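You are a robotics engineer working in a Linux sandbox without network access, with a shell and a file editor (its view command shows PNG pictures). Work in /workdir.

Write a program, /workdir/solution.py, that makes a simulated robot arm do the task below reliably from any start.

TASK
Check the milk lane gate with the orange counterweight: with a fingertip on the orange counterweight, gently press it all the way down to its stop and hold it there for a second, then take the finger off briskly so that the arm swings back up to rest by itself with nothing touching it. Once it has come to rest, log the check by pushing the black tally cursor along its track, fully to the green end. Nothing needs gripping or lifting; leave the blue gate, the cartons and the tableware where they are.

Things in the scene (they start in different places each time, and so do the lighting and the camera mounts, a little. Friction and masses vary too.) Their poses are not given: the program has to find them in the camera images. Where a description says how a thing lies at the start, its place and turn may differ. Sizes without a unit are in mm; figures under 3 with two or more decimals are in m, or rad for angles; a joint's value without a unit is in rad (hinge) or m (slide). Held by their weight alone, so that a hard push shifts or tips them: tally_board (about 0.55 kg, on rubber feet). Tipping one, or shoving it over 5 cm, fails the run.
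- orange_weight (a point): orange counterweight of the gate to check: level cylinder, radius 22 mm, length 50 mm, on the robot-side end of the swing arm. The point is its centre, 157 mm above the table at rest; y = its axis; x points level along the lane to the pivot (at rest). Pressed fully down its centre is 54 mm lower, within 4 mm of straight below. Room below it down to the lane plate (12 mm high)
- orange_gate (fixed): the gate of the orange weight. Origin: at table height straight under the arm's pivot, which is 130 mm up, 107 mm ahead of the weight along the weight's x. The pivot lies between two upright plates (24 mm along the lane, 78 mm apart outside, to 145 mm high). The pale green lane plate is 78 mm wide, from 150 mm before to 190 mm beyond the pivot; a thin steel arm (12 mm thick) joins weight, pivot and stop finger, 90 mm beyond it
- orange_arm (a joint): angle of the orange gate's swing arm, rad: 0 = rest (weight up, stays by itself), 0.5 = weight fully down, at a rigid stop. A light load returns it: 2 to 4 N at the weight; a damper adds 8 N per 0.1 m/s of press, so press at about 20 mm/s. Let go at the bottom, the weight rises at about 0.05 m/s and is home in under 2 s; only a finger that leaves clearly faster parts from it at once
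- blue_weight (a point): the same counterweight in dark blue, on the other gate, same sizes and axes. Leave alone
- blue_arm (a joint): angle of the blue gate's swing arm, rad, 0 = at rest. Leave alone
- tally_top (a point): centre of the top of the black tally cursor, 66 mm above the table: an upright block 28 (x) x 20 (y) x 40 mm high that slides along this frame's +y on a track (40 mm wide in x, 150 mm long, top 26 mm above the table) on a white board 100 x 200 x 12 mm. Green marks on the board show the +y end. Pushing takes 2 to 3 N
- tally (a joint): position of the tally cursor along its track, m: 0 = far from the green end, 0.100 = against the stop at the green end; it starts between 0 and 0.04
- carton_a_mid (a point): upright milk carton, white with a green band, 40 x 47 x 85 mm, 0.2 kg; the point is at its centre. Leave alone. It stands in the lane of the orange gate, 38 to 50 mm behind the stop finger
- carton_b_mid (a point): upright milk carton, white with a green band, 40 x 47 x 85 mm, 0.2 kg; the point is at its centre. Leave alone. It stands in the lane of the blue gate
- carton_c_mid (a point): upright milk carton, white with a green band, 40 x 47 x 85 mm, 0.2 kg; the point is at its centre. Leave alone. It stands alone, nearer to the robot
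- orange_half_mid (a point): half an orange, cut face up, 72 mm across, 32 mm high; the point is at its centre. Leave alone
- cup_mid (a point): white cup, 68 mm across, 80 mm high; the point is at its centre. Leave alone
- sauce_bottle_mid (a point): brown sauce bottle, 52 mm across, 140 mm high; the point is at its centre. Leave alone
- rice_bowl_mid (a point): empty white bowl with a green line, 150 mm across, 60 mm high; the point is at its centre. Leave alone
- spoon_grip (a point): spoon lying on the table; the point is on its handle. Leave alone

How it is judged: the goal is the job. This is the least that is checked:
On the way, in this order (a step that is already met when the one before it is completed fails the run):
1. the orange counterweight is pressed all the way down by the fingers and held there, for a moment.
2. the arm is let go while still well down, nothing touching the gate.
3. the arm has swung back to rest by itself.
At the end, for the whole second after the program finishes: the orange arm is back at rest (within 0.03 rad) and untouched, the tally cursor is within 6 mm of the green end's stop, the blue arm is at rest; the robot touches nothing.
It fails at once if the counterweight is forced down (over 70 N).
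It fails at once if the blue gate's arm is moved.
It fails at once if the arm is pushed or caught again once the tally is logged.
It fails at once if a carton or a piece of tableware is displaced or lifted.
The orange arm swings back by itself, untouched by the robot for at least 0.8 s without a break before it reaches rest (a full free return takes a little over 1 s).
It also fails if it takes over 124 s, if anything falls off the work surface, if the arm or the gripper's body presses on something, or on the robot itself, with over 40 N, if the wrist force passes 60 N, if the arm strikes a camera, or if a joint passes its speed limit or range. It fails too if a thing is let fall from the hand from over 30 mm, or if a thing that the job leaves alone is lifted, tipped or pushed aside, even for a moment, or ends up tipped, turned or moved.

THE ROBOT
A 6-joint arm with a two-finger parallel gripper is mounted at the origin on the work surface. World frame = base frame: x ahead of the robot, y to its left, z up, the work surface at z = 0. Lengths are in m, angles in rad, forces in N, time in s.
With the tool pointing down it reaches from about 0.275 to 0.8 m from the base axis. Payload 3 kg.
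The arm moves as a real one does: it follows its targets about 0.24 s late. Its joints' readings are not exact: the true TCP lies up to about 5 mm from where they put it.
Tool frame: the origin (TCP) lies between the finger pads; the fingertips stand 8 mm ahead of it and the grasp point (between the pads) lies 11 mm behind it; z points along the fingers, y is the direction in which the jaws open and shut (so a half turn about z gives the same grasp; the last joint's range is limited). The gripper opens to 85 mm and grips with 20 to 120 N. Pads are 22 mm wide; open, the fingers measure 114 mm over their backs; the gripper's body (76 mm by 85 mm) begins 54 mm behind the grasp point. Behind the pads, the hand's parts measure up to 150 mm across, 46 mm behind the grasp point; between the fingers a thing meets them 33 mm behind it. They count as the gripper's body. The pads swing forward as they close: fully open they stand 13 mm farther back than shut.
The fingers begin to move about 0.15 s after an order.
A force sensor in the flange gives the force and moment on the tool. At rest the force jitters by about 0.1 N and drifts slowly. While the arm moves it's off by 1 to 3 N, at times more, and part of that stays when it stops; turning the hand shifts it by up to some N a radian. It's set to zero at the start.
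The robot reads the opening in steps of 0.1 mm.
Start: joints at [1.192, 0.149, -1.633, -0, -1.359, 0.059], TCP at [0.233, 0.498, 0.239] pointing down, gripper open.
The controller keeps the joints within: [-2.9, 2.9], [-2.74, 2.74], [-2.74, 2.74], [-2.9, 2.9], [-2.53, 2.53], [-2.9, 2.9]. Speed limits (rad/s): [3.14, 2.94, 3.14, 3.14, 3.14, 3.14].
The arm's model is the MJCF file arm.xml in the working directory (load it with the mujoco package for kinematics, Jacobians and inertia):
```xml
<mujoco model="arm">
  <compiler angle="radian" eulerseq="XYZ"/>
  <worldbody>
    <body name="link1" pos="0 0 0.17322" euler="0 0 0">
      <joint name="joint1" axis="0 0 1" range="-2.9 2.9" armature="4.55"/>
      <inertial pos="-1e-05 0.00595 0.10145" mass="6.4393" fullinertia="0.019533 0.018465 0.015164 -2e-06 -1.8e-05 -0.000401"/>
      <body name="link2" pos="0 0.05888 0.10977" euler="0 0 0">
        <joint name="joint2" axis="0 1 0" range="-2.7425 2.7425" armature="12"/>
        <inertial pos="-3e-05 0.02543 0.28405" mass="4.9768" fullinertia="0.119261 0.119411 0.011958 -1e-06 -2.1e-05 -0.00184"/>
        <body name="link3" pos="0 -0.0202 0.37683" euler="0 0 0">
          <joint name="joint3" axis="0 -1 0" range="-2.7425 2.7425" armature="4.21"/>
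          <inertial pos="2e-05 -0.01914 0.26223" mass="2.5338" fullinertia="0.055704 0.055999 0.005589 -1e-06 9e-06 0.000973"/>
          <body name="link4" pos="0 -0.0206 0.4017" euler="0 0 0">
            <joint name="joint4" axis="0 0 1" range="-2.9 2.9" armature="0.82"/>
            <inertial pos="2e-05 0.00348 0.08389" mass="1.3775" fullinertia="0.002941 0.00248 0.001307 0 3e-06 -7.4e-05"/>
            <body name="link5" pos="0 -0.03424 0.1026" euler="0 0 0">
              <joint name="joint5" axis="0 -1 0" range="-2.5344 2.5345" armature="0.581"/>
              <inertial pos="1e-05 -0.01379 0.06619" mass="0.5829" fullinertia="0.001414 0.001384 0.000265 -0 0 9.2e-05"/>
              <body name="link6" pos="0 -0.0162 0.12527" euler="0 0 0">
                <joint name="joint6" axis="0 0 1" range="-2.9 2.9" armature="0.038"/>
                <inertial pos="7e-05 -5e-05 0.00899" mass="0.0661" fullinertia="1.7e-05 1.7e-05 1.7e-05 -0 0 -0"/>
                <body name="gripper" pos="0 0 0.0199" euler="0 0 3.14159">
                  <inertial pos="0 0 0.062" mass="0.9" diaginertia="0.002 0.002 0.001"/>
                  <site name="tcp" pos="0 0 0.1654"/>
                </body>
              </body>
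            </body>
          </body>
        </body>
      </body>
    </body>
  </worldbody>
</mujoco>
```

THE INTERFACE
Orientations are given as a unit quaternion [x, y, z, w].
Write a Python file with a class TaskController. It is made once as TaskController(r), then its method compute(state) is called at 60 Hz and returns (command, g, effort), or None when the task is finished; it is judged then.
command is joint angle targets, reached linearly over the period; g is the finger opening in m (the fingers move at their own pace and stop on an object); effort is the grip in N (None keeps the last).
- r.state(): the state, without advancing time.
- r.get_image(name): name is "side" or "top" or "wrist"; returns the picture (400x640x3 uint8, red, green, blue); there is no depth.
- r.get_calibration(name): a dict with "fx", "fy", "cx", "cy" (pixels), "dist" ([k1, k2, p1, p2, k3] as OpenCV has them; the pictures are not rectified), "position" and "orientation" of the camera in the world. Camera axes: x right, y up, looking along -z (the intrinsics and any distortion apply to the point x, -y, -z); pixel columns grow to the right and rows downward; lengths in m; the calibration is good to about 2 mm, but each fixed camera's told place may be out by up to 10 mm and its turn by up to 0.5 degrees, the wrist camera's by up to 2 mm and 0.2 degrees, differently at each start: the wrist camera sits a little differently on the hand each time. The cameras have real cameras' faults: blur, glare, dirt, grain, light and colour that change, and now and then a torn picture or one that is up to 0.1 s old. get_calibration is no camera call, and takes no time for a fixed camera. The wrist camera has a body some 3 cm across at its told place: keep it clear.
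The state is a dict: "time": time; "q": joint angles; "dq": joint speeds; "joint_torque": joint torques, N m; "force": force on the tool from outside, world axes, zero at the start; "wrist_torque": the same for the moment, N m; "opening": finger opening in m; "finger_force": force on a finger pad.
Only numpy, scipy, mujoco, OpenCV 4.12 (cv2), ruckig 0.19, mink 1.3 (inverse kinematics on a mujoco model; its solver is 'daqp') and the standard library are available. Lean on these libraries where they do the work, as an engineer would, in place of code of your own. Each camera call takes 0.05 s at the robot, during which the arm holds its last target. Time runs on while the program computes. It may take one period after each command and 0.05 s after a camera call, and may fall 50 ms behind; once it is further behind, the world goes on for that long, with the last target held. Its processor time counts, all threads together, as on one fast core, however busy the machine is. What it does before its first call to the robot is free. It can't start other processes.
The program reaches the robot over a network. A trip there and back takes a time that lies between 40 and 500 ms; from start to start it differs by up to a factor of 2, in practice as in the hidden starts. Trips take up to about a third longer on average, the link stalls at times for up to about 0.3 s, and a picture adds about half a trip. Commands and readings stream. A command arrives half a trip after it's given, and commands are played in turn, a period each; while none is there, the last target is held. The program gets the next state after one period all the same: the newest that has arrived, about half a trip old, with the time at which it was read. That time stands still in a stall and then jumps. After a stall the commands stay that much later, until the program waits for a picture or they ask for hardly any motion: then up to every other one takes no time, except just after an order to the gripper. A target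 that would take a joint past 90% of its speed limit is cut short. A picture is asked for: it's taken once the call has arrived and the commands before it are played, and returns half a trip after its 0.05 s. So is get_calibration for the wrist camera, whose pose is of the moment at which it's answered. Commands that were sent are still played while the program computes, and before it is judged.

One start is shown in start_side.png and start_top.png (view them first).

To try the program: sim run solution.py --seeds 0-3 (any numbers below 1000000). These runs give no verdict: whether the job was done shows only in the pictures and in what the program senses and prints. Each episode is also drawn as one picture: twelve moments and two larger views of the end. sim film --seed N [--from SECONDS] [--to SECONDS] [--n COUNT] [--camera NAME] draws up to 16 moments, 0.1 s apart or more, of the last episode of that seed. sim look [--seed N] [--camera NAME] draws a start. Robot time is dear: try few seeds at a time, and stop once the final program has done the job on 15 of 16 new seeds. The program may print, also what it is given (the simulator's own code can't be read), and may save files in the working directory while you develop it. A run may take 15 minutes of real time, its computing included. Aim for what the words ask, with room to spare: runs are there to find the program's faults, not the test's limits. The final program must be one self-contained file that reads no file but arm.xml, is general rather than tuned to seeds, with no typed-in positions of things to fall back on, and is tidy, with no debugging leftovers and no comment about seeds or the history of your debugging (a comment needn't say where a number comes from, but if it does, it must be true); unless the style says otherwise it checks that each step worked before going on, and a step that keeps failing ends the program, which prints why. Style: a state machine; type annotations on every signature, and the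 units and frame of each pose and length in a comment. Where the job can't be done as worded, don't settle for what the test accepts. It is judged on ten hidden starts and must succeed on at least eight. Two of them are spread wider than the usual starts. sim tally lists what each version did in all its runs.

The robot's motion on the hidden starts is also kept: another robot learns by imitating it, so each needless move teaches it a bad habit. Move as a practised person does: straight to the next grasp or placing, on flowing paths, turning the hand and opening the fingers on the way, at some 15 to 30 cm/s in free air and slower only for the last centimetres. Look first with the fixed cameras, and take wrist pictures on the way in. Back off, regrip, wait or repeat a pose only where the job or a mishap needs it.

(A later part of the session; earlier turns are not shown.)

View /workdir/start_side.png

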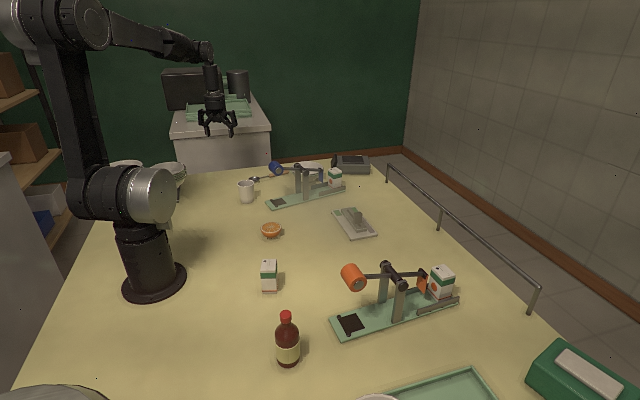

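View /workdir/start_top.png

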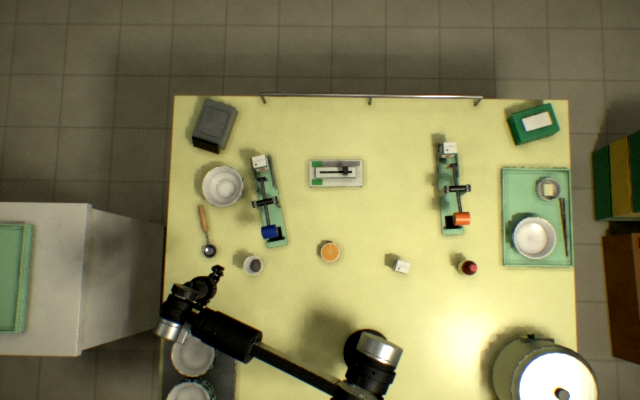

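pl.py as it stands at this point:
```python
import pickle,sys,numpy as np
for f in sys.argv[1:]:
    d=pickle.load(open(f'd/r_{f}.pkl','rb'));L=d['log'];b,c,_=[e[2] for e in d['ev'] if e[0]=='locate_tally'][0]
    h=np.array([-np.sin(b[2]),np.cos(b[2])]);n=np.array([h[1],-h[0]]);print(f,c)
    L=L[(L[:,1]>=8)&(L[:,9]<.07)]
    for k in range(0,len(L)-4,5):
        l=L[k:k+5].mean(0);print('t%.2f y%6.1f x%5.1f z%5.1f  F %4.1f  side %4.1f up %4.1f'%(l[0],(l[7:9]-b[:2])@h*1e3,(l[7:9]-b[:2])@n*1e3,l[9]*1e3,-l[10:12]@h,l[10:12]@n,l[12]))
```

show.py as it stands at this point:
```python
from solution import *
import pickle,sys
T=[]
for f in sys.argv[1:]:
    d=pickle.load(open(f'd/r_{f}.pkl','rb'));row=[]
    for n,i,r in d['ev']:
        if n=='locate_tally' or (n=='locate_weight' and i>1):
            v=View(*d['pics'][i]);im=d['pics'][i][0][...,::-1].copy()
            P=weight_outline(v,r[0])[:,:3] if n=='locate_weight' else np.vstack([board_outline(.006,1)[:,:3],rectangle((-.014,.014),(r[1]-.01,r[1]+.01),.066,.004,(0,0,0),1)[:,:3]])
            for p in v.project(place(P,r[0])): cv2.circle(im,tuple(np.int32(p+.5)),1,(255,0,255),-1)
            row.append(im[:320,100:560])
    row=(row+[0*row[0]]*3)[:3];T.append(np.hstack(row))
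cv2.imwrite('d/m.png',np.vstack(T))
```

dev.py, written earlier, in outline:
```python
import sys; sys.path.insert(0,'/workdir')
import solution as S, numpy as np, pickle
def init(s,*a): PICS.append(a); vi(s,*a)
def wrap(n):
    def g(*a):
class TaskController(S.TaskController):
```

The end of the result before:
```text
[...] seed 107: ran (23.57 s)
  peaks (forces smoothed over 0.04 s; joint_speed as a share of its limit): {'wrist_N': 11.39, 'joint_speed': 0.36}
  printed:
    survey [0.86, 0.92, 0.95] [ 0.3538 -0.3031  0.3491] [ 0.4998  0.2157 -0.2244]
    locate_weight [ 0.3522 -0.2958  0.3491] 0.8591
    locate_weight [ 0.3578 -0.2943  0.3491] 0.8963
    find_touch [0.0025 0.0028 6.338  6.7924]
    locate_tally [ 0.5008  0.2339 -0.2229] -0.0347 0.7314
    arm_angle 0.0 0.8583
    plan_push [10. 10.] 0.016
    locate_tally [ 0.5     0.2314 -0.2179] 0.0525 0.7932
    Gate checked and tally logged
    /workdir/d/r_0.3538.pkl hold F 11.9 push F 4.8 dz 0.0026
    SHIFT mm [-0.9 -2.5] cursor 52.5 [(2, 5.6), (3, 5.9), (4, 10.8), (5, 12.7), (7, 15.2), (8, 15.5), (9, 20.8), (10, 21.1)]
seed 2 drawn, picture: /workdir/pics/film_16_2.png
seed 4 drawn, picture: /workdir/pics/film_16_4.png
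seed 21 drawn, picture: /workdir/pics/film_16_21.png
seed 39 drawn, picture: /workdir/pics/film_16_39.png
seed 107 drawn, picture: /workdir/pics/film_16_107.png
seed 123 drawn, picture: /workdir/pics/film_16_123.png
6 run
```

```bash
cd /workdir; python pl.py 0.4465 0.4483 0.5220 0.3538; python show.py 0.4483 0.5220 0.3538
```

View /workdir/d/m.png

```text
0.4465 -0.03574999999999998
t15.70 y -67.4 x -0.6 z 69.0  F -0.2  side  0.7 up  0.3
t15.80 y -64.5 x -1.7 z 66.4  F -0.5  side  0.0 up  0.5
t15.88 y -59.5 x -1.8 z 64.0  F -0.7  side  0.2 up  0.5
t15.95 y -53.7 x -1.3 z 61.9  F  0.0  side  0.4 up  0.7
t16.03 y -47.1 x -0.5 z 59.6  F  1.8  side -0.6 up  2.4
t16.10 y -41.4 x  0.2 z 57.7  F  1.2  side -0.5 up  2.1
t16.19 y -34.1 x  0.5 z 55.2  F  2.0  side  0.6 up  2.0
t16.29 y -25.6 x -0.1 z 52.4  F  1.5  side  0.9 up  1.8
t16.38 y -18.3 x -0.5 z 50.3  F  1.7  side  0.6 up  1.9
t16.46 y -12.4 x -0.4 z 49.5  F  1.6  side  0.3 up  1.6
t16.55 y  -5.6 x -0.2 z 48.6  F  1.8  side -0.0 up  1.9
t16.63 y   0.7 x -0.0 z 47.5  F  1.5  side -0.3 up  1.5
t16.71 y   6.5 x  0.1 z 46.2  F  1.9  side -0.3 up  1.4
t16.73 y   8.2 x  0.1 z 45.8  F  2.2  side -0.4 up  1.5
t16.79 y  12.2 x  0.1 z 44.9  F  2.1  side -0.1 up  1.4
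t16.93 y  21.6 x  0.0 z 42.4  F  1.8  side  0.3 up  1.2
t17.04 y  26.6 x  0.0 z 41.2  F  1.4  side  0.6 up  1.0
t17.12 y  28.3 x  0.0 z 40.8  F  1.0  side  0.1 up  1.0
t17.18 y  29.0 x  0.0 z 40.6  F  1.2  side -0.2 up  1.1
t17.27 y  29.5 x  0.0 z 40.5  F  1.2  side  0.1 up  1.0
t17.36 y  29.7 x  0.0 z 40.5  F  1.1  side  0.3 up  1.2
t17.46 y  29.8 x -0.1 z 40.4  F  1.3  side  1.4 up -0.2
t17.55 y  29.6 x -1.2 z 40.5  F -0.5  side  0.6 up -0.5
t17.59 y  28.9 x -2.0 z 40.9  F -0.4  side  0.4 up -0.4
t17.66 y  26.9 x -2.6 z 43.7  F -0.3  side  0.0 up -1.3
t17.72 y  25.3 x -2.4 z 48.5  F -0.2  side -0.0 up -1.8
t19.30 y  19.0 x -0.5 z 63.9  F  0.0  side  0.0 up -0.4
t20.40 y  18.4 x  0.3 z 65.8  F -0.2  side  0.2 up  0.0
t20.48 y  21.8 x -0.2 z 62.5  F -0.6  side  0.3 up  0.1
t20.55 y  24.1 x -0.9 z 59.8  F -0.6  side  0.6 up -0.2
t20.62 y  25.0 x -1.5 z 57.7  F -0.7  side  0.1 up -0.2
t20.73 y  24.9 x -0.5 z 56.4  F -0.6  side  0.2 up -0.0
t20.81 y  24.7 x  0.4 z 55.7  F -0.6  side -0.1 up  0.1
t20.90 y  24.9 x  1.1 z 54.5  F -0.3  side  0.1 up  0.2
t20.98 y  25.5 x  0.9 z 53.3  F -0.4  side  0.4 up  0.1
t21.05 y  26.2 x  0.5 z 52.0  F -1.2  side  0.5 up  0.2
t21.15 y  27.3 x  0.3 z 50.3  F -0.4  side -0.1 up  0.3
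t21.22 y  28.0 x  0.2 z 49.2  F -0.5  side -0.5 up  0.3
t21.29 y  28.9 x  0.2 z 47.9  F -0.2  side  0.1 up  0.7
t21.35 y  29.4 x  0.3 z 47.0  F  1.0  side  0.1 up  1.6
t21.47 y  30.8 x  0.3 z 44.9  F  1.3  side  0.2 up  1.6
t21.54 y  31.6 x  0.3 z 43.8  F  1.3  side  0.4 up  1.6
t21.62 y  32.5 x  0.2 z 42.3  F  1.3  side -0.0 up  1.8
t21.72 y  33.2 x  0.1 z 41.1  F  1.4  side  0.3 up  2.0
t21.81 y  33.3 x  0.0 z 40.6  F  0.3  side  0.4 up  0.7
t21.88 y  32.5 x -0.1 z 40.4  F  0.1  side  0.4 up  0.3
t21.96 y  30.6 x -0.1 z 40.6  F  0.1  side  0.3 up -0.1
t22.04 y  27.9 x -0.3 z 42.0  F  0.3  side  0.7 up -0.3
t22.14 y  26.2 x -1.7 z 45.2  F -0.5  side -0.1 up -0.9
t22.21 y  25.7 x -2.4 z 52.1  F -0.3  side  0.3 up -1.2
0.4483 -0.04524999999999999
t17.81 y -76.6 x -1.7 z 68.1  F  0.3  side  0.2 up  0.3
t17.89 y -73.2 x -3.6 z 63.3  F -0.1  side -0.5 up -0.1
t17.96 y -68.2 x -4.2 z 59.7  F  0.0  side -0.3 up -0.6
t18.05 y -60.8 x -3.5 z 57.9  F  0.4  side -1.2 up -0.8
t18.14 y -53.5 x -2.1 z 57.9  F  1.0  side -2.1 up -0.5
t18.21 y -47.7 x -1.2 z 57.7  F  1.4  side -2.6 up  1.3
t18.29 y -41.6 x -0.5 z 57.0  F  1.2  side -2.0 up  2.1
t18.38 y -35.0 x  0.1 z 55.8  F  1.5  side -1.3 up  2.3
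t18.46 y -28.1 x  0.4 z 54.2  F  1.2  side -1.0 up  2.2
t18.56 y -20.2 x  0.5 z 52.2  F  1.6  side -0.6 up  2.7
t18.64 y -13.5 x  0.4 z 50.5  F  1.6  side -0.3 up  2.7
t18.73 y  -6.9 x  0.3 z 48.7  F  1.3  side -0.2 up  2.6
t18.80 y  -0.9 x  0.2 z 47.2  F  1.6  side -0.6 up  2.0
t18.88 y   5.5 x  0.2 z 45.6  F  1.0  side -0.3 up  2.2
t18.92 y   8.6 x  0.2 z 44.8  F  0.6  side -0.2 up  2.9
t19.01 y  14.7 x  0.1 z 43.3  F  1.2  side -0.5 up  2.1
t19.12 y  20.7 x  0.1 z 41.8  F  1.4  side -0.3 up  2.3
t19.20 y  23.3 x  0.1 z 41.2  F  0.7  side -0.4 up  2.1
t19.29 y  24.6 x  0.2 z 40.8  F  0.9  side -0.4 up  2.2
t19.38 y  25.0 x  0.2 z 40.7  F  1.0  side -0.2 up  2.3
t19.47 y  25.0 x  0.2 z 40.7  F  1.0  side -0.6 up  2.2
t19.55 y  24.9 x  0.3 z 40.8  F  0.1  side -0.7 up  1.0
t19.63 y  23.0 x  1.2 z 42.4  F -0.5  side  0.3 up -0.4
t19.72 y  20.5 x  0.5 z 46.3  F -0.4  side  0.2 up -1.0
t19.80 y  18.5 x -0.8 z 55.1  F  0.3  side -0.7 up -1.4
t20.81 y  18.3 x  0.8 z 67.1  F -0.1  side -0.6 up -0.8
t22.30 y  20.4 x  3.3 z 66.2  F -0.2  side -0.5 up  0.2
t22.39 y  21.3 x  3.5 z 64.1  F  0.1  side -0.1 up -0.0
t22.41 y  21.6 x  3.5 z 63.5  F  0.1  side  0.1 up -0.0
t22.48 y  22.4 x  3.5 z 61.9  F -0.4  side -0.1 up -0.1
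t22.64 y  24.2 x  3.4 z 58.7  F -0.4  side -0.5 up  0.0
t22.68 y  24.5 x  3.4 z 58.0  F -0.8  side -0.2 up -0.1
t22.73 y  25.2 x  3.4 z 57.0  F -0.6  side -0.4 up -0.0
t22.84 y  26.5 x  3.3 z 54.7  F  0.1  side -0.8 up  0.7
t22.97 y  27.7 x  3.5 z 52.4  F  1.5  side -0.6 up  1.8
t23.05 y  28.6 x  3.5 z 50.9  F  1.3  side -0.8 up  1.7
t23.13 y  29.7 x  3.5 z 49.2  F  1.5  side -0.4 up  1.6
t23.21 y  30.8 x  3.4 z 47.6  F  1.3  side  0.0 up  2.0
t23.27 y  31.5 x  3.4 z 46.5  F  1.1  side -0.2 up  2.3
t23.36 y  32.7 x  3.3 z 44.6  F  0.8  side -0.4 up  1.9
t23.47 y  34.0 x  3.3 z 42.5  F  1.1  side -0.5 up  2.4
t23.52 y  34.5 x  3.3 z 41.8  F  1.9  side -0.3 up  4.0
t23.56 y  34.4 x  3.3 z 41.6  F  3.0  side -0.9 up  5.2
t23.66 y  34.4 x  3.4 z 41.4  F  3.2  side -1.5 up  5.9
t23.78 y  34.4 x  3.4 z 40.9  F  4.1  side -0.9 up  7.8
t23.85 y  34.5 x  3.3 z 40.1  F  6.6  side -0.2 up 11.3
t23.95 y  34.2 x  3.5 z 39.5  F  1.8  side -1.0 up  3.4
t24.05 y  33.1 x  2.8 z 41.1  F -0.7  side -0.5 up -1.3
t24.14 y  31.2 x  1.1 z 48.3  F -0.4  side -0.6 up -2.0
0.5220 -0.03224999999999998
t20.07 y -60.3 x  0.4 z 67.9  F  0.2  side  0.4 up -0.0
t20.14 y -58.1 x -0.1 z 65.8  F  0.6  side  0.3 up  0.2
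t20.21 y -55.1 x -1.1 z 63.5  F  2.2  side  1.1 up  2.6
t20.27 y -52.3 x -2.0 z 61.5  F  2.8  side  1.0 up  2.7
t20.31 y -50.0 x -2.7 z 60.1  F  2.3  side  0.9 up  2.2
t20.44 y -41.6 x -2.4 z 57.6  F  2.2  side -0.5 up  1.9
t20.58 y -31.7 x -0.8 z 55.7  F  2.1  side -0.1 up  2.0
t20.67 y -25.3 x -0.0 z 54.3  F  2.0  side -0.1 up  2.1
t20.75 y -19.6 x  0.4 z 52.9  F  2.2  side  0.1 up  2.4
t20.82 y -14.6 x  0.6 z 51.6  F  1.9  side  0.7 up  2.8
t20.90 y  -8.9 x  0.5 z 50.0  F  2.3  side  0.7 up  2.5
t20.99 y  -2.0 x  0.4 z 48.0  F  1.4  side  0.5 up  2.5
t21.08 y   4.4 x  0.3 z 46.2  F  1.6  side  0.8 up  2.6
t21.16 y  10.1 x  0.2 z 44.5  F  1.8  side  0.7 up  2.5
t21.23 y  14.7 x  0.2 z 43.2  F  1.5  side  1.0 up  2.7
t21.33 y  19.7 x  0.1 z 41.7  F  1.8  side  0.4 up  2.5
t21.42 y  22.8 x  0.0 z 40.8  F  4.2  side -0.1 up  5.4
t21.50 y  24.1 x  0.2 z 40.6  F  6.1  side -1.1 up  9.0
t21.58 y  24.5 x  0.3 z 40.6  F  6.0  side -1.1 up  8.7
t21.66 y  24.5 x  0.3 z 40.6  F  6.0  side -1.1 up  8.0
t21.74 y  24.5 x  0.3 z 40.6  F  5.5  side -1.0 up  7.9
t21.82 y  24.1 x  0.7 z 41.0  F  1.0  side -0.7 up  0.4
t21.90 y  23.2 x  1.4 z 44.9  F -0.4  side  0.8 up -1.2
t21.98 y  20.4 x -0.6 z 53.9  F -0.3  side  0.5 up -1.4
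0.3538 -0.03474999999999998
t19.08 y -64.4 x -1.2 z 67.1  F -1.0  side  1.3 up  0.5
t19.18 y -61.7 x -2.8 z 63.0  F  0.6  side  0.7 up  0.2
t19.25 y -57.2 x -2.4 z 61.5  F  1.4  side  0.1 up  2.2
t19.34 y -50.7 x -1.1 z 60.5  F  0.5  side  0.1 up  2.2
t19.43 y -43.8 x -0.1 z 59.3  F  0.4  side  0.1 up  2.1
t19.53 y -36.1 x  0.7 z 57.6  F  0.7  side  0.1 up  2.9
t19.60 y -31.2 x  0.9 z 56.3  F  1.2  side  0.6 up  2.6
t19.66 y -26.5 x  0.8 z 55.1  F  1.0  side  0.8 up  2.5
t19.76 y -18.9 x  0.8 z 53.0  F  1.0  side  0.5 up  2.5
t19.85 y -11.6 x  0.9 z 50.9  F  1.2  side  0.9 up  2.6
t19.95 y  -4.3 x  1.0 z 48.9  F  1.0  side  0.7 up  3.0
t20.03 y   1.6 x  1.2 z 47.3  F  1.1  side  0.7 up  2.6
t20.11 y   7.2 x  1.0 z 45.8  F  1.1  side  1.1 up  2.8
t20.16 y  10.6 x  0.8 z 44.8  F  1.2  side  1.3 up  2.8
t20.22 y  14.2 x  0.6 z 43.7  F  1.2  side  1.4 up  3.1
t20.34 y  20.2 x  0.3 z 41.9  F  2.1  side  1.4 up  4.2
t20.44 y  23.2 x  0.1 z 41.0  F  3.9  side  1.0 up  7.6
t20.52 y  24.2 x  0.2 z 40.9  F  4.0  side  0.4 up  7.9
t20.59 y  24.5 x  0.2 z 40.9  F  3.6  side  0.5 up  7.0
t20.68 y  24.5 x  0.2 z 40.9  F  3.5  side  0.8 up  7.0
t20.75 y  24.4 x  0.2 z 40.8  F  3.4  side  0.8 up  6.9
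t20.84 y  23.8 x -0.5 z 40.6  F -0.2  side  1.2 up  0.7
t20.93 y  22.5 x -1.5 z 43.8  F -1.9  side  0.6 up -0.4
t21.00 y  20.7 x -1.9 z 50.5  F -1.0  side  0.7 up -0.7
```

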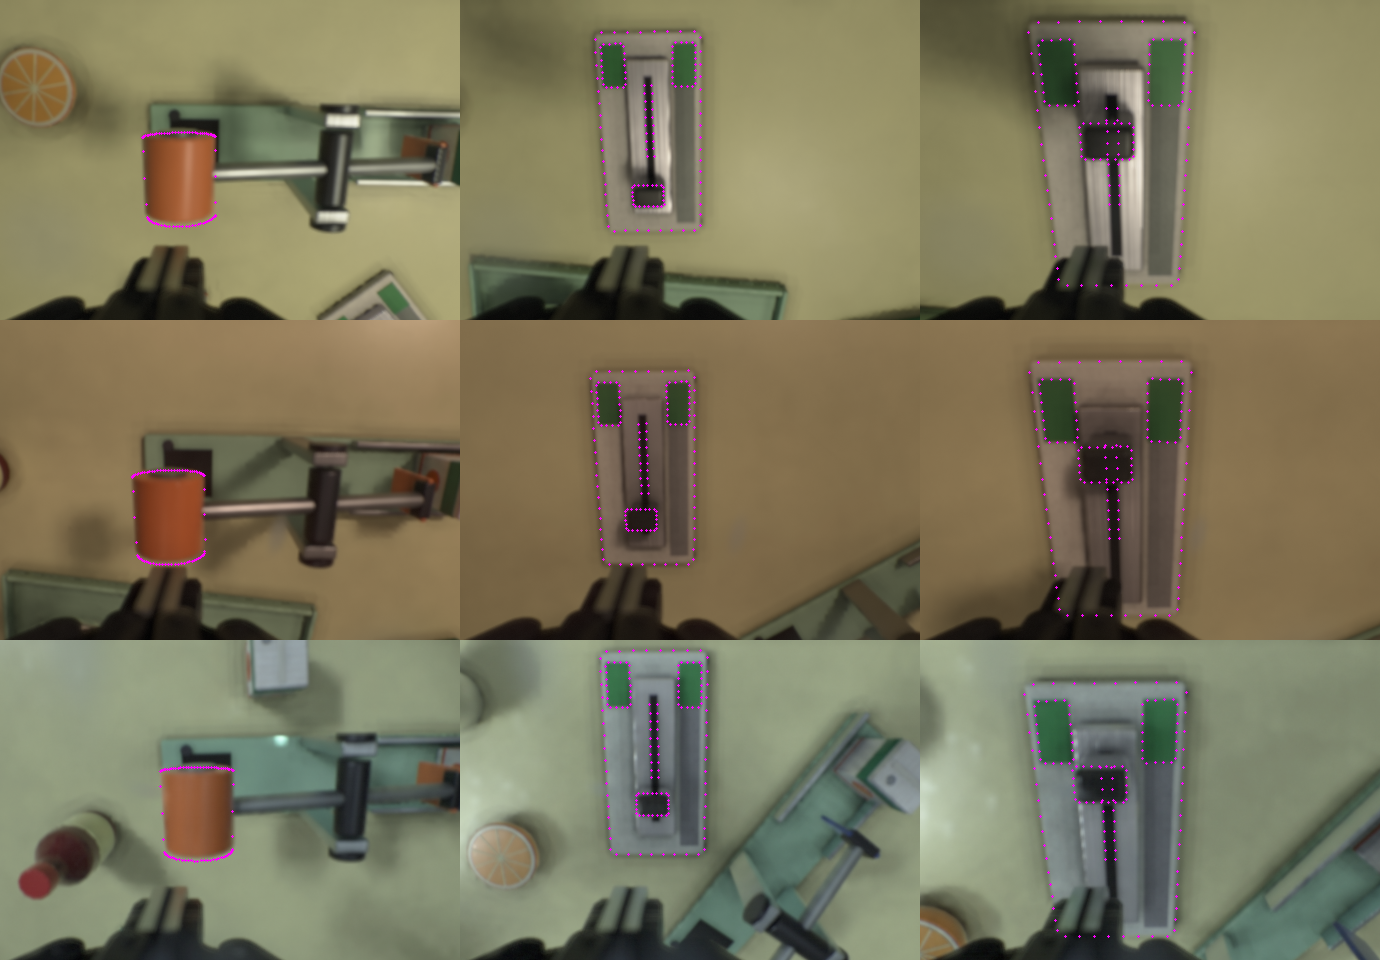

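```bash
cd /workdir; cat > dev2.py <<'E'
import sys; sys.path.insert(0,'/workdir')
import dev, solution as S, numpy as np
class TaskController(dev.TaskController):
    Q=[]
    def _wrist_view(s):
        v=yield from super()._wrist_view()
        if s.state==S.State.SIGHT_TALLY:
            print('first',v.position); S.locate_tally(v,s.board,.04); dev.EV.pop()
            v=yield from super()._wrist_view(); print('second',v.position)
        return v
    def compute(s,st):
        o=super().compute(st)
        if o is None: np.save('/workdir/d/q_%.4f.npy'%dev.EV[0][2][0][0][0],np.array(s.Q))
        else: s.Q.append([st['time'],s.state.value,*o[0],*st['q'],*st['dq'],*st['joint_torque']])
        return o
E
sim run dev2.py --seeds 39,107 | grep -v drawn; python - <<'E'
import numpy as np
np.set_printoptions(precision=1,suppress=True,linewidth=200)
Q=np.load('/workdir/d/q_0.4483.npy');P=Q[Q[:,1]==8];P=Q[np.argmax(Q[:,1]==8):][:230]
ref=P[75,2:5]
for k in range(40,230,3): print(k,'%.2f'%P[k,0],(P[k,2:5]-ref)*1e3,(P[k,8:11]-ref)*1e3,P[k,14:17]*1e3,P[k,20:23])
E
```

```text
seed 39: ran (23.46 s)
  peaks (forces smoothed over 0.04 s; joint_speed as a share of its limit): {'wrist_N': 14.39, 'joint_speed': 0.32}
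  printed:
    survey [0.66, 0.86, 0.91] [ 0.4483  0.0105 -0.5846] [ 0.5146 -0.3423  0.1123]
    locate_weight [ 0.4544  0.0095 -0.5846] 0.9013
    locate_weight [ 0.4455  0.0138 -0.5846] 0.883
    find_touch [0.0023 0.0026 6.7471 6.9221]
    first [ 0.5306 -0.2918  0.3813]
    locate_tally [ 0.507  -0.3412  0.1264] -0.0452 0.8532
    second [ 0.5301 -0.294   0.382 ]
    locate_tally [ 0.5075 -0.3327  0.1192] -0.044 0.8634
    arm_angle 0.0 0.8935
    plan_push [10. 10.] 0.016
    locate_tally [ 0.5079 -0.3337  0.1186] 0.052 0.7613
    Gate checked and tally logged
    /workdir/d/r_0.4483.pkl hold F 13.5 push F 4.3 dz 0.0024
    SHIFT mm [ 0.4 -1. ] cursor 52.0 [(2, 4.6), (3, 4.8), (4, 9.9), (5, 11.7), (7, 13.8), (8, 15.3), (9, 20.8), (10, 21.0)]
seed 107: ran (24.83 s)
  peaks (forces smoothed over 0.04 s; joint_speed as a share of its limit): {'wrist_N': 11.39, 'joint_speed': 0.36}
  printed:
    survey [0.86, 0.92, 0.95] [ 0.3538 -0.3031  0.3491] [ 0.4998  0.2157 -0.2244]
    locate_weight [ 0.3522 -0.2958  0.3491] 0.8591
    locate_weight [ 0.3578 -0.2943  0.3491] 0.8963
    find_touch [0.0025 0.0028 6.338  6.7924]
    first [0.5304 0.2557 0.3819]
    locate_tally [ 0.5008  0.2339 -0.2229] -0.0347 0.7314
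    second [0.5304 0.2562 0.3821]
    locate_tally [ 0.4977  0.2299 -0.2173] -0.0342 0.7412
    arm_angle 0.0 0.8583
    plan_push [10. 10.] 0.016
    locate_tally [ 0.4995  0.2289 -0.2182] 0.0523 0.7926
    Gate checked and tally logged
    /workdir/d/r_0.3538.pkl hold F 11.9 push F 3.7 dz 0.0026
    SHIFT mm [ 1.7 -1. ] cursor 52.3 [(2, 5.6), (3, 5.9), (4, 10.8), (5, 12.7), (7, 15.2), (8, 16.6), (9, 22.0), (10, 22.3)]
2 run
40 17.68 [-13.8 -47.2  57.6] [ -25.2 -108.9  264.7] [ 0.1 -0.5 -1.3] [-11.7  -9.9  31. ]
43 17.73 [-13.8 -32.8  48. ] [ -25.2 -108.9  264.7] [-0.1  0.4  0.4] [-11.4 -10.8  28.7]
46 17.78 [-13.9 -19.4  40.2] [ -25.2 -108.9  264.7] [ 0.2 -0.1 -0. ] [-10.5 -13.3  22. ]
49 17.83 [-13.9  -7.9  34.4] [ -25.2 -108.9  264.7] [-0.4 -0.1 -1.3] [ -8.5 -18.4   6.9]
52 17.88 [-13.9   1.1  30.2] [ -25.2 -109.   262.8] [ -0.6   0.7 -94.7] [ -5.3 -25.8  -3.7]
55 17.92 [-13.9   7.6  27.5] [ -25.2 -109.   258.2] [  -0.2    1.6 -180.2] [ -2.9 -30.4  -3.5]
58 17.97 [-13.9  11.3  26. ] [ -25.2 -108.9  246.4] [   0.4   -0.7 -285.1] [  0.9 -34.3  -1. ]
61 18.02 [-13.6  12.6  24.7] [ -25.2 -108.9  230.2] [   0.2   -0.5 -359. ] [  4.8 -32.5   1. ]
64 18.08 [-12.4  11.7  22.3] [ -25.2 -108.9  204. ] [   1.     1.1 -418.6] [  9.4 -17.    4. ]
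67 18.13 [-10.2   9.7  18.4] [ -25.2 -108.8  182.8] [  -0.1   11.7 -425.1] [11.9  1.8  6.5]
70 18.18 [-7.2  6.7 12.8] [ -25.2 -106.9  162.1] [   1.7   58.7 -393.2] [13.6  2.3 10.6]
73 18.22 [-3.2  3.   5.6] [ -25.2 -104.5  149.6] [  -0.3   86.8 -355.1] [14.4  2.4 10.8]
76 18.27 [ 1.7 -1.5 -2.9] [-25.2 -99.1 132.9] [  -0.2  126.6 -313.5] [15.1  3.8  9.3]
79 18.32 [  6.8  -6.2 -11.8] [-25.  -91.8 118. ] [  12.9  165.4 -283.9] [12.8  4.5  8.2]
82 18.37 [ 11.9 -10.7 -20.5] [-24.4 -82.6 104.1] [   9.9  201.6 -268.1] [11.6  4.1  7.9]
85 18.42 [ 17.  -15.3 -29.2] [-24.  -71.7  91.2] [   6.8  231.4 -249.4] [11.5  2.3  8.2]
88 18.47 [ 22.2 -19.7 -37.8] [-23.7 -59.7  79.3] [   3.1  248.1 -227. ] [11.6 -0.8  8.9]
91 18.53 [ 27.5 -24.1 -46.3] [-23.6 -42.9  65.4] [   1.3  249.7 -188.3] [11.8 -6.4  9.8]
94 18.58 [ 32.8 -28.5 -54.7] [-23.5 -30.7  56.7] [   0.8  234.4 -157.5] [ 11.9 -10.7  10.2]
97 18.63 [ 38.1 -32.8 -63.1] [-23.5 -19.7  49.7] [   1.   206.4 -126.7] [ 11.9 -14.4  10.4]
100 18.68 [ 43.5 -37.  -71.4] [-23.5 -10.3  44. ] [   0.5  169.8 -101.9] [ 15.2 -17.1   9.1]
103 18.73 [ 48.9 -41.2 -79.6] [-22.8  -2.9  39.3] [ 22.8 126.4 -90.4] [ 14.3 -19.4   8.5]
106 18.77 [ 54.4 -45.3 -87.7] [-21.6   1.6  35.6] [ 37.   88.9 -83.9] [ 14.  -20.3   8.1]
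109 18.82 [ 59.9 -49.4 -95.7] [-19.5   5.   31.5] [ 47.4  46.8 -82.6] [ 13.8 -20.3   7.2]
112 18.88 [  65.4  -53.4 -103.6] [-16.8   6.4  27.2] [ 57.6  10.  -89.9] [ 13.9 -19.3   6.2]
115 18.90 [  71.   -57.4 -111.5] [-15.3   6.5  24.8] [ 63.6  -1.7 -96. ] [ 14.  -20.1   5.7]
118 18.93 [  76.6  -61.3 -119.3] [-13.7   6.5  22.3] [  67.4    0.7 -104. ] [ 14.  -25.5   4.8]
121 18.98 [  82.3  -65.2 -127. ] [-10.    6.5  16.7] [  77.5    1.5 -125.5] [ 14.1 -40.1   4.2]
124 19.02 [  88.   -69.  -134.6] [-5.9  6.5  9.9] [  87.9   -0.1 -145.3] [ 14.  -59.2   4.4]
127 19.11 [  93.8  -72.7 -142.2] [ 1.7  4.2 -3. ] [  93.   -66.  -161.3] [ 14.7 -68.4   4.5]
130 19.16 [  99.6  -76.4 -149.7] [  6.5   0.  -11.2] [  99.6  -97.6 -165.7] [ 14.7 -64.4   4.5]
133 19.21 [ 105.5  -80.  -157.1] [ 11.5  -5.3 -19.6] [ 101.  -113.3 -169.3] [ 14.8 -60.2   4.6]
136 19.26 [ 111.4  -83.6 -164.4] [ 16.6 -11.  -28.1] [ 103.1 -114.5 -171.2] [ 14.9 -57.5   4.8]
139 19.31 [ 116.9  -86.9 -171.1] [ 21.8 -16.6 -36.7] [ 104.2 -108.4 -169.6] [ 14.9 -56.2   4.9]
142 19.38 [ 121.4  -89.5 -176.5] [ 28.8 -23.6 -47.9] [ 106.1 -100.2 -166.8] [ 14.7 -55.5   4.7]
145 19.43 [ 124.9  -91.4 -180.6] [ 34.1 -28.5 -56.2] [ 106.5  -95.1 -164.3] [ 14.6 -55.3   4.4]
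148 19.48 [ 127.2  -92.7 -183.3] [ 39.5 -33.1 -64.5] [ 108.8  -90.1 -166. ] [ 14.4 -55.2   4.3]
151 19.52 [ 128.4  -93.4 -184.7] [ 45.  -37.5 -72.7] [ 108.7  -87.8 -164.2] [ 14.4 -55.2   4.2]
154 19.57 [ 128.6  -93.6 -185. ] [ 50.4 -41.8 -80.8] [ 108.1  -84.9 -162.8] [ 14.3 -55.1   4.1]
157 19.62 [ 128.6  -93.6 -185. ] [ 55.9 -46.  -88.9] [ 109.7  -82.5 -161.1] [ 14.3 -55.    4.1]
160 19.68 [ 128.6  -93.6 -185. ] [ 61.4 -50.1 -97. ] [ 110.2  -81.7 -160.4] [ 14.3 -54.9   4.1]
163 19.73 [ 128.6  -93.6 -185. ] [  66.9  -54.1 -104.9] [ 110.8  -79.  -158.4] [ 14.3 -54.7   4.1]
166 19.77 [ 128.6  -93.5 -184.9] [  72.5  -58.1 -112.8] [ 112.   -78.3 -156.1] [ 14.4 -54.5   4.1]
169 19.82 [ 127.7  -92.8 -184. ] [  78.1  -62.  -120.6] [ 113.   -76.8 -155.3] [ 14.4 -54.3   4.1]
172 19.88 [ 125.2  -90.7 -181.2] [  83.8  -65.8 -128.3] [ 114.1  -77.1 -153.9] [ 14.4 -54.1   4. ]
175 19.93 [ 121.4  -87.7 -176.9] [  89.5  -69.6 -136. ] [ 115.1  -75.5 -152.3] [ 14.4 -53.9   4. ]
178 19.98 [ 117.5  -85.3 -172.2] [  95.2  -73.3 -143.5] [ 115.5  -74.4 -149.8] [ 14.4 -53.7   4.1]
181 20.03 [ 114.6  -85.6 -168.3] [ 101.9  -77.6 -152.1] [ 114.5  -71.4 -144.7] [ 13.9 -52.9   4.5]
184 20.08 [ 113.5  -90.3 -165.6] [ 107.5  -81.  -159.1] [ 107.2  -64.6 -134.7] [ 13.3 -52.    5.1]
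187 20.13 [ 113.4  -99.1 -162.9] [ 112.6  -84.1 -165.4] [  96.1  -58.2 -117.6] [ 12.6 -51.1   5.6]
190 20.18 [ 113.5 -110.7 -159.3] [ 117.1  -86.8 -170.9] [ 81.6 -48.4 -98.3] [ 12.  -50.4   6. ]
193 20.23 [ 113.5 -124.  -154.6] [ 120.7  -88.9 -175.2] [ 64.4 -36.8 -75.4] [ 11.5 -49.8   6.3]
196 20.28 [ 113.6 -137.6 -149.1] [ 123.5  -90.5 -178.4] [ 45.6 -25.7 -53.8] [ 11.4 -49.7   6.3]
199 20.30 [ 113.6 -150.8 -143.1] [ 124.2  -90.9 -179.3] [ 39.6 -22.8 -46.7] [ 11.4 -49.8   6.2]
202 20.35 [ 113.6 -163.6 -136.6] [ 125.8  -91.9 -181.2] [ 23.6 -15.2 -29.5] [ 11.7 -50.1   5.9]
205 20.40 [ 113.7 -175.2 -130. ] [ 126.7  -92.5 -182.2] [ 10.1 -11.5 -14.2] [ 13.1 -49.7   4.5]
208 20.48 [ 113.7 -184.8 -123.9] [ 127.2  -93.1 -183.1] [ 1.9 -2.5 -4.2] [ 13.2 -48.8   4.3]
211 20.53 [ 113.7 -191.9 -119.1] [ 127.3  -93.1 -183.1] [0.8 0.5 0.9] [ 10.8 -45.2   5.6]
214 20.57 [ 113.7 -196.3 -116. ] [ 127.2  -93.1 -183.1] [ 1.9 -1.1  1.4] [  6.2 -38.6   9.4]
217 20.62 [ 113.7 -198.4 -114.5] [ 127.2  -93.1 -183.1] [1.1 0.2 0.2] [  0.1 -30.3  15. ]
220 20.67 [ 113.7 -199.1 -114. ] [ 127.2  -93.1 -183.1] [0.5 0.2 1.3] [ -8.1 -21.6  23.7]
223 20.73 [ 113.7 -199.1 -113.9] [ 127.   -93.  -182.5] [-18.8   2.2  26.8] [-13.8 -18.   31.3]
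226 20.78 [ 113.7 -199.1 -113.9] [ 125.7  -93.  -180.3] [-33.3   0.6  61.7] [-13.7 -28.2  32. ]
229 20.83 [ 113.7 -199.1 -113.9] [ 123.8  -93.  -176.4] [-40.2   0.5  87.1] [-12.8 -52.7  30.3]
```

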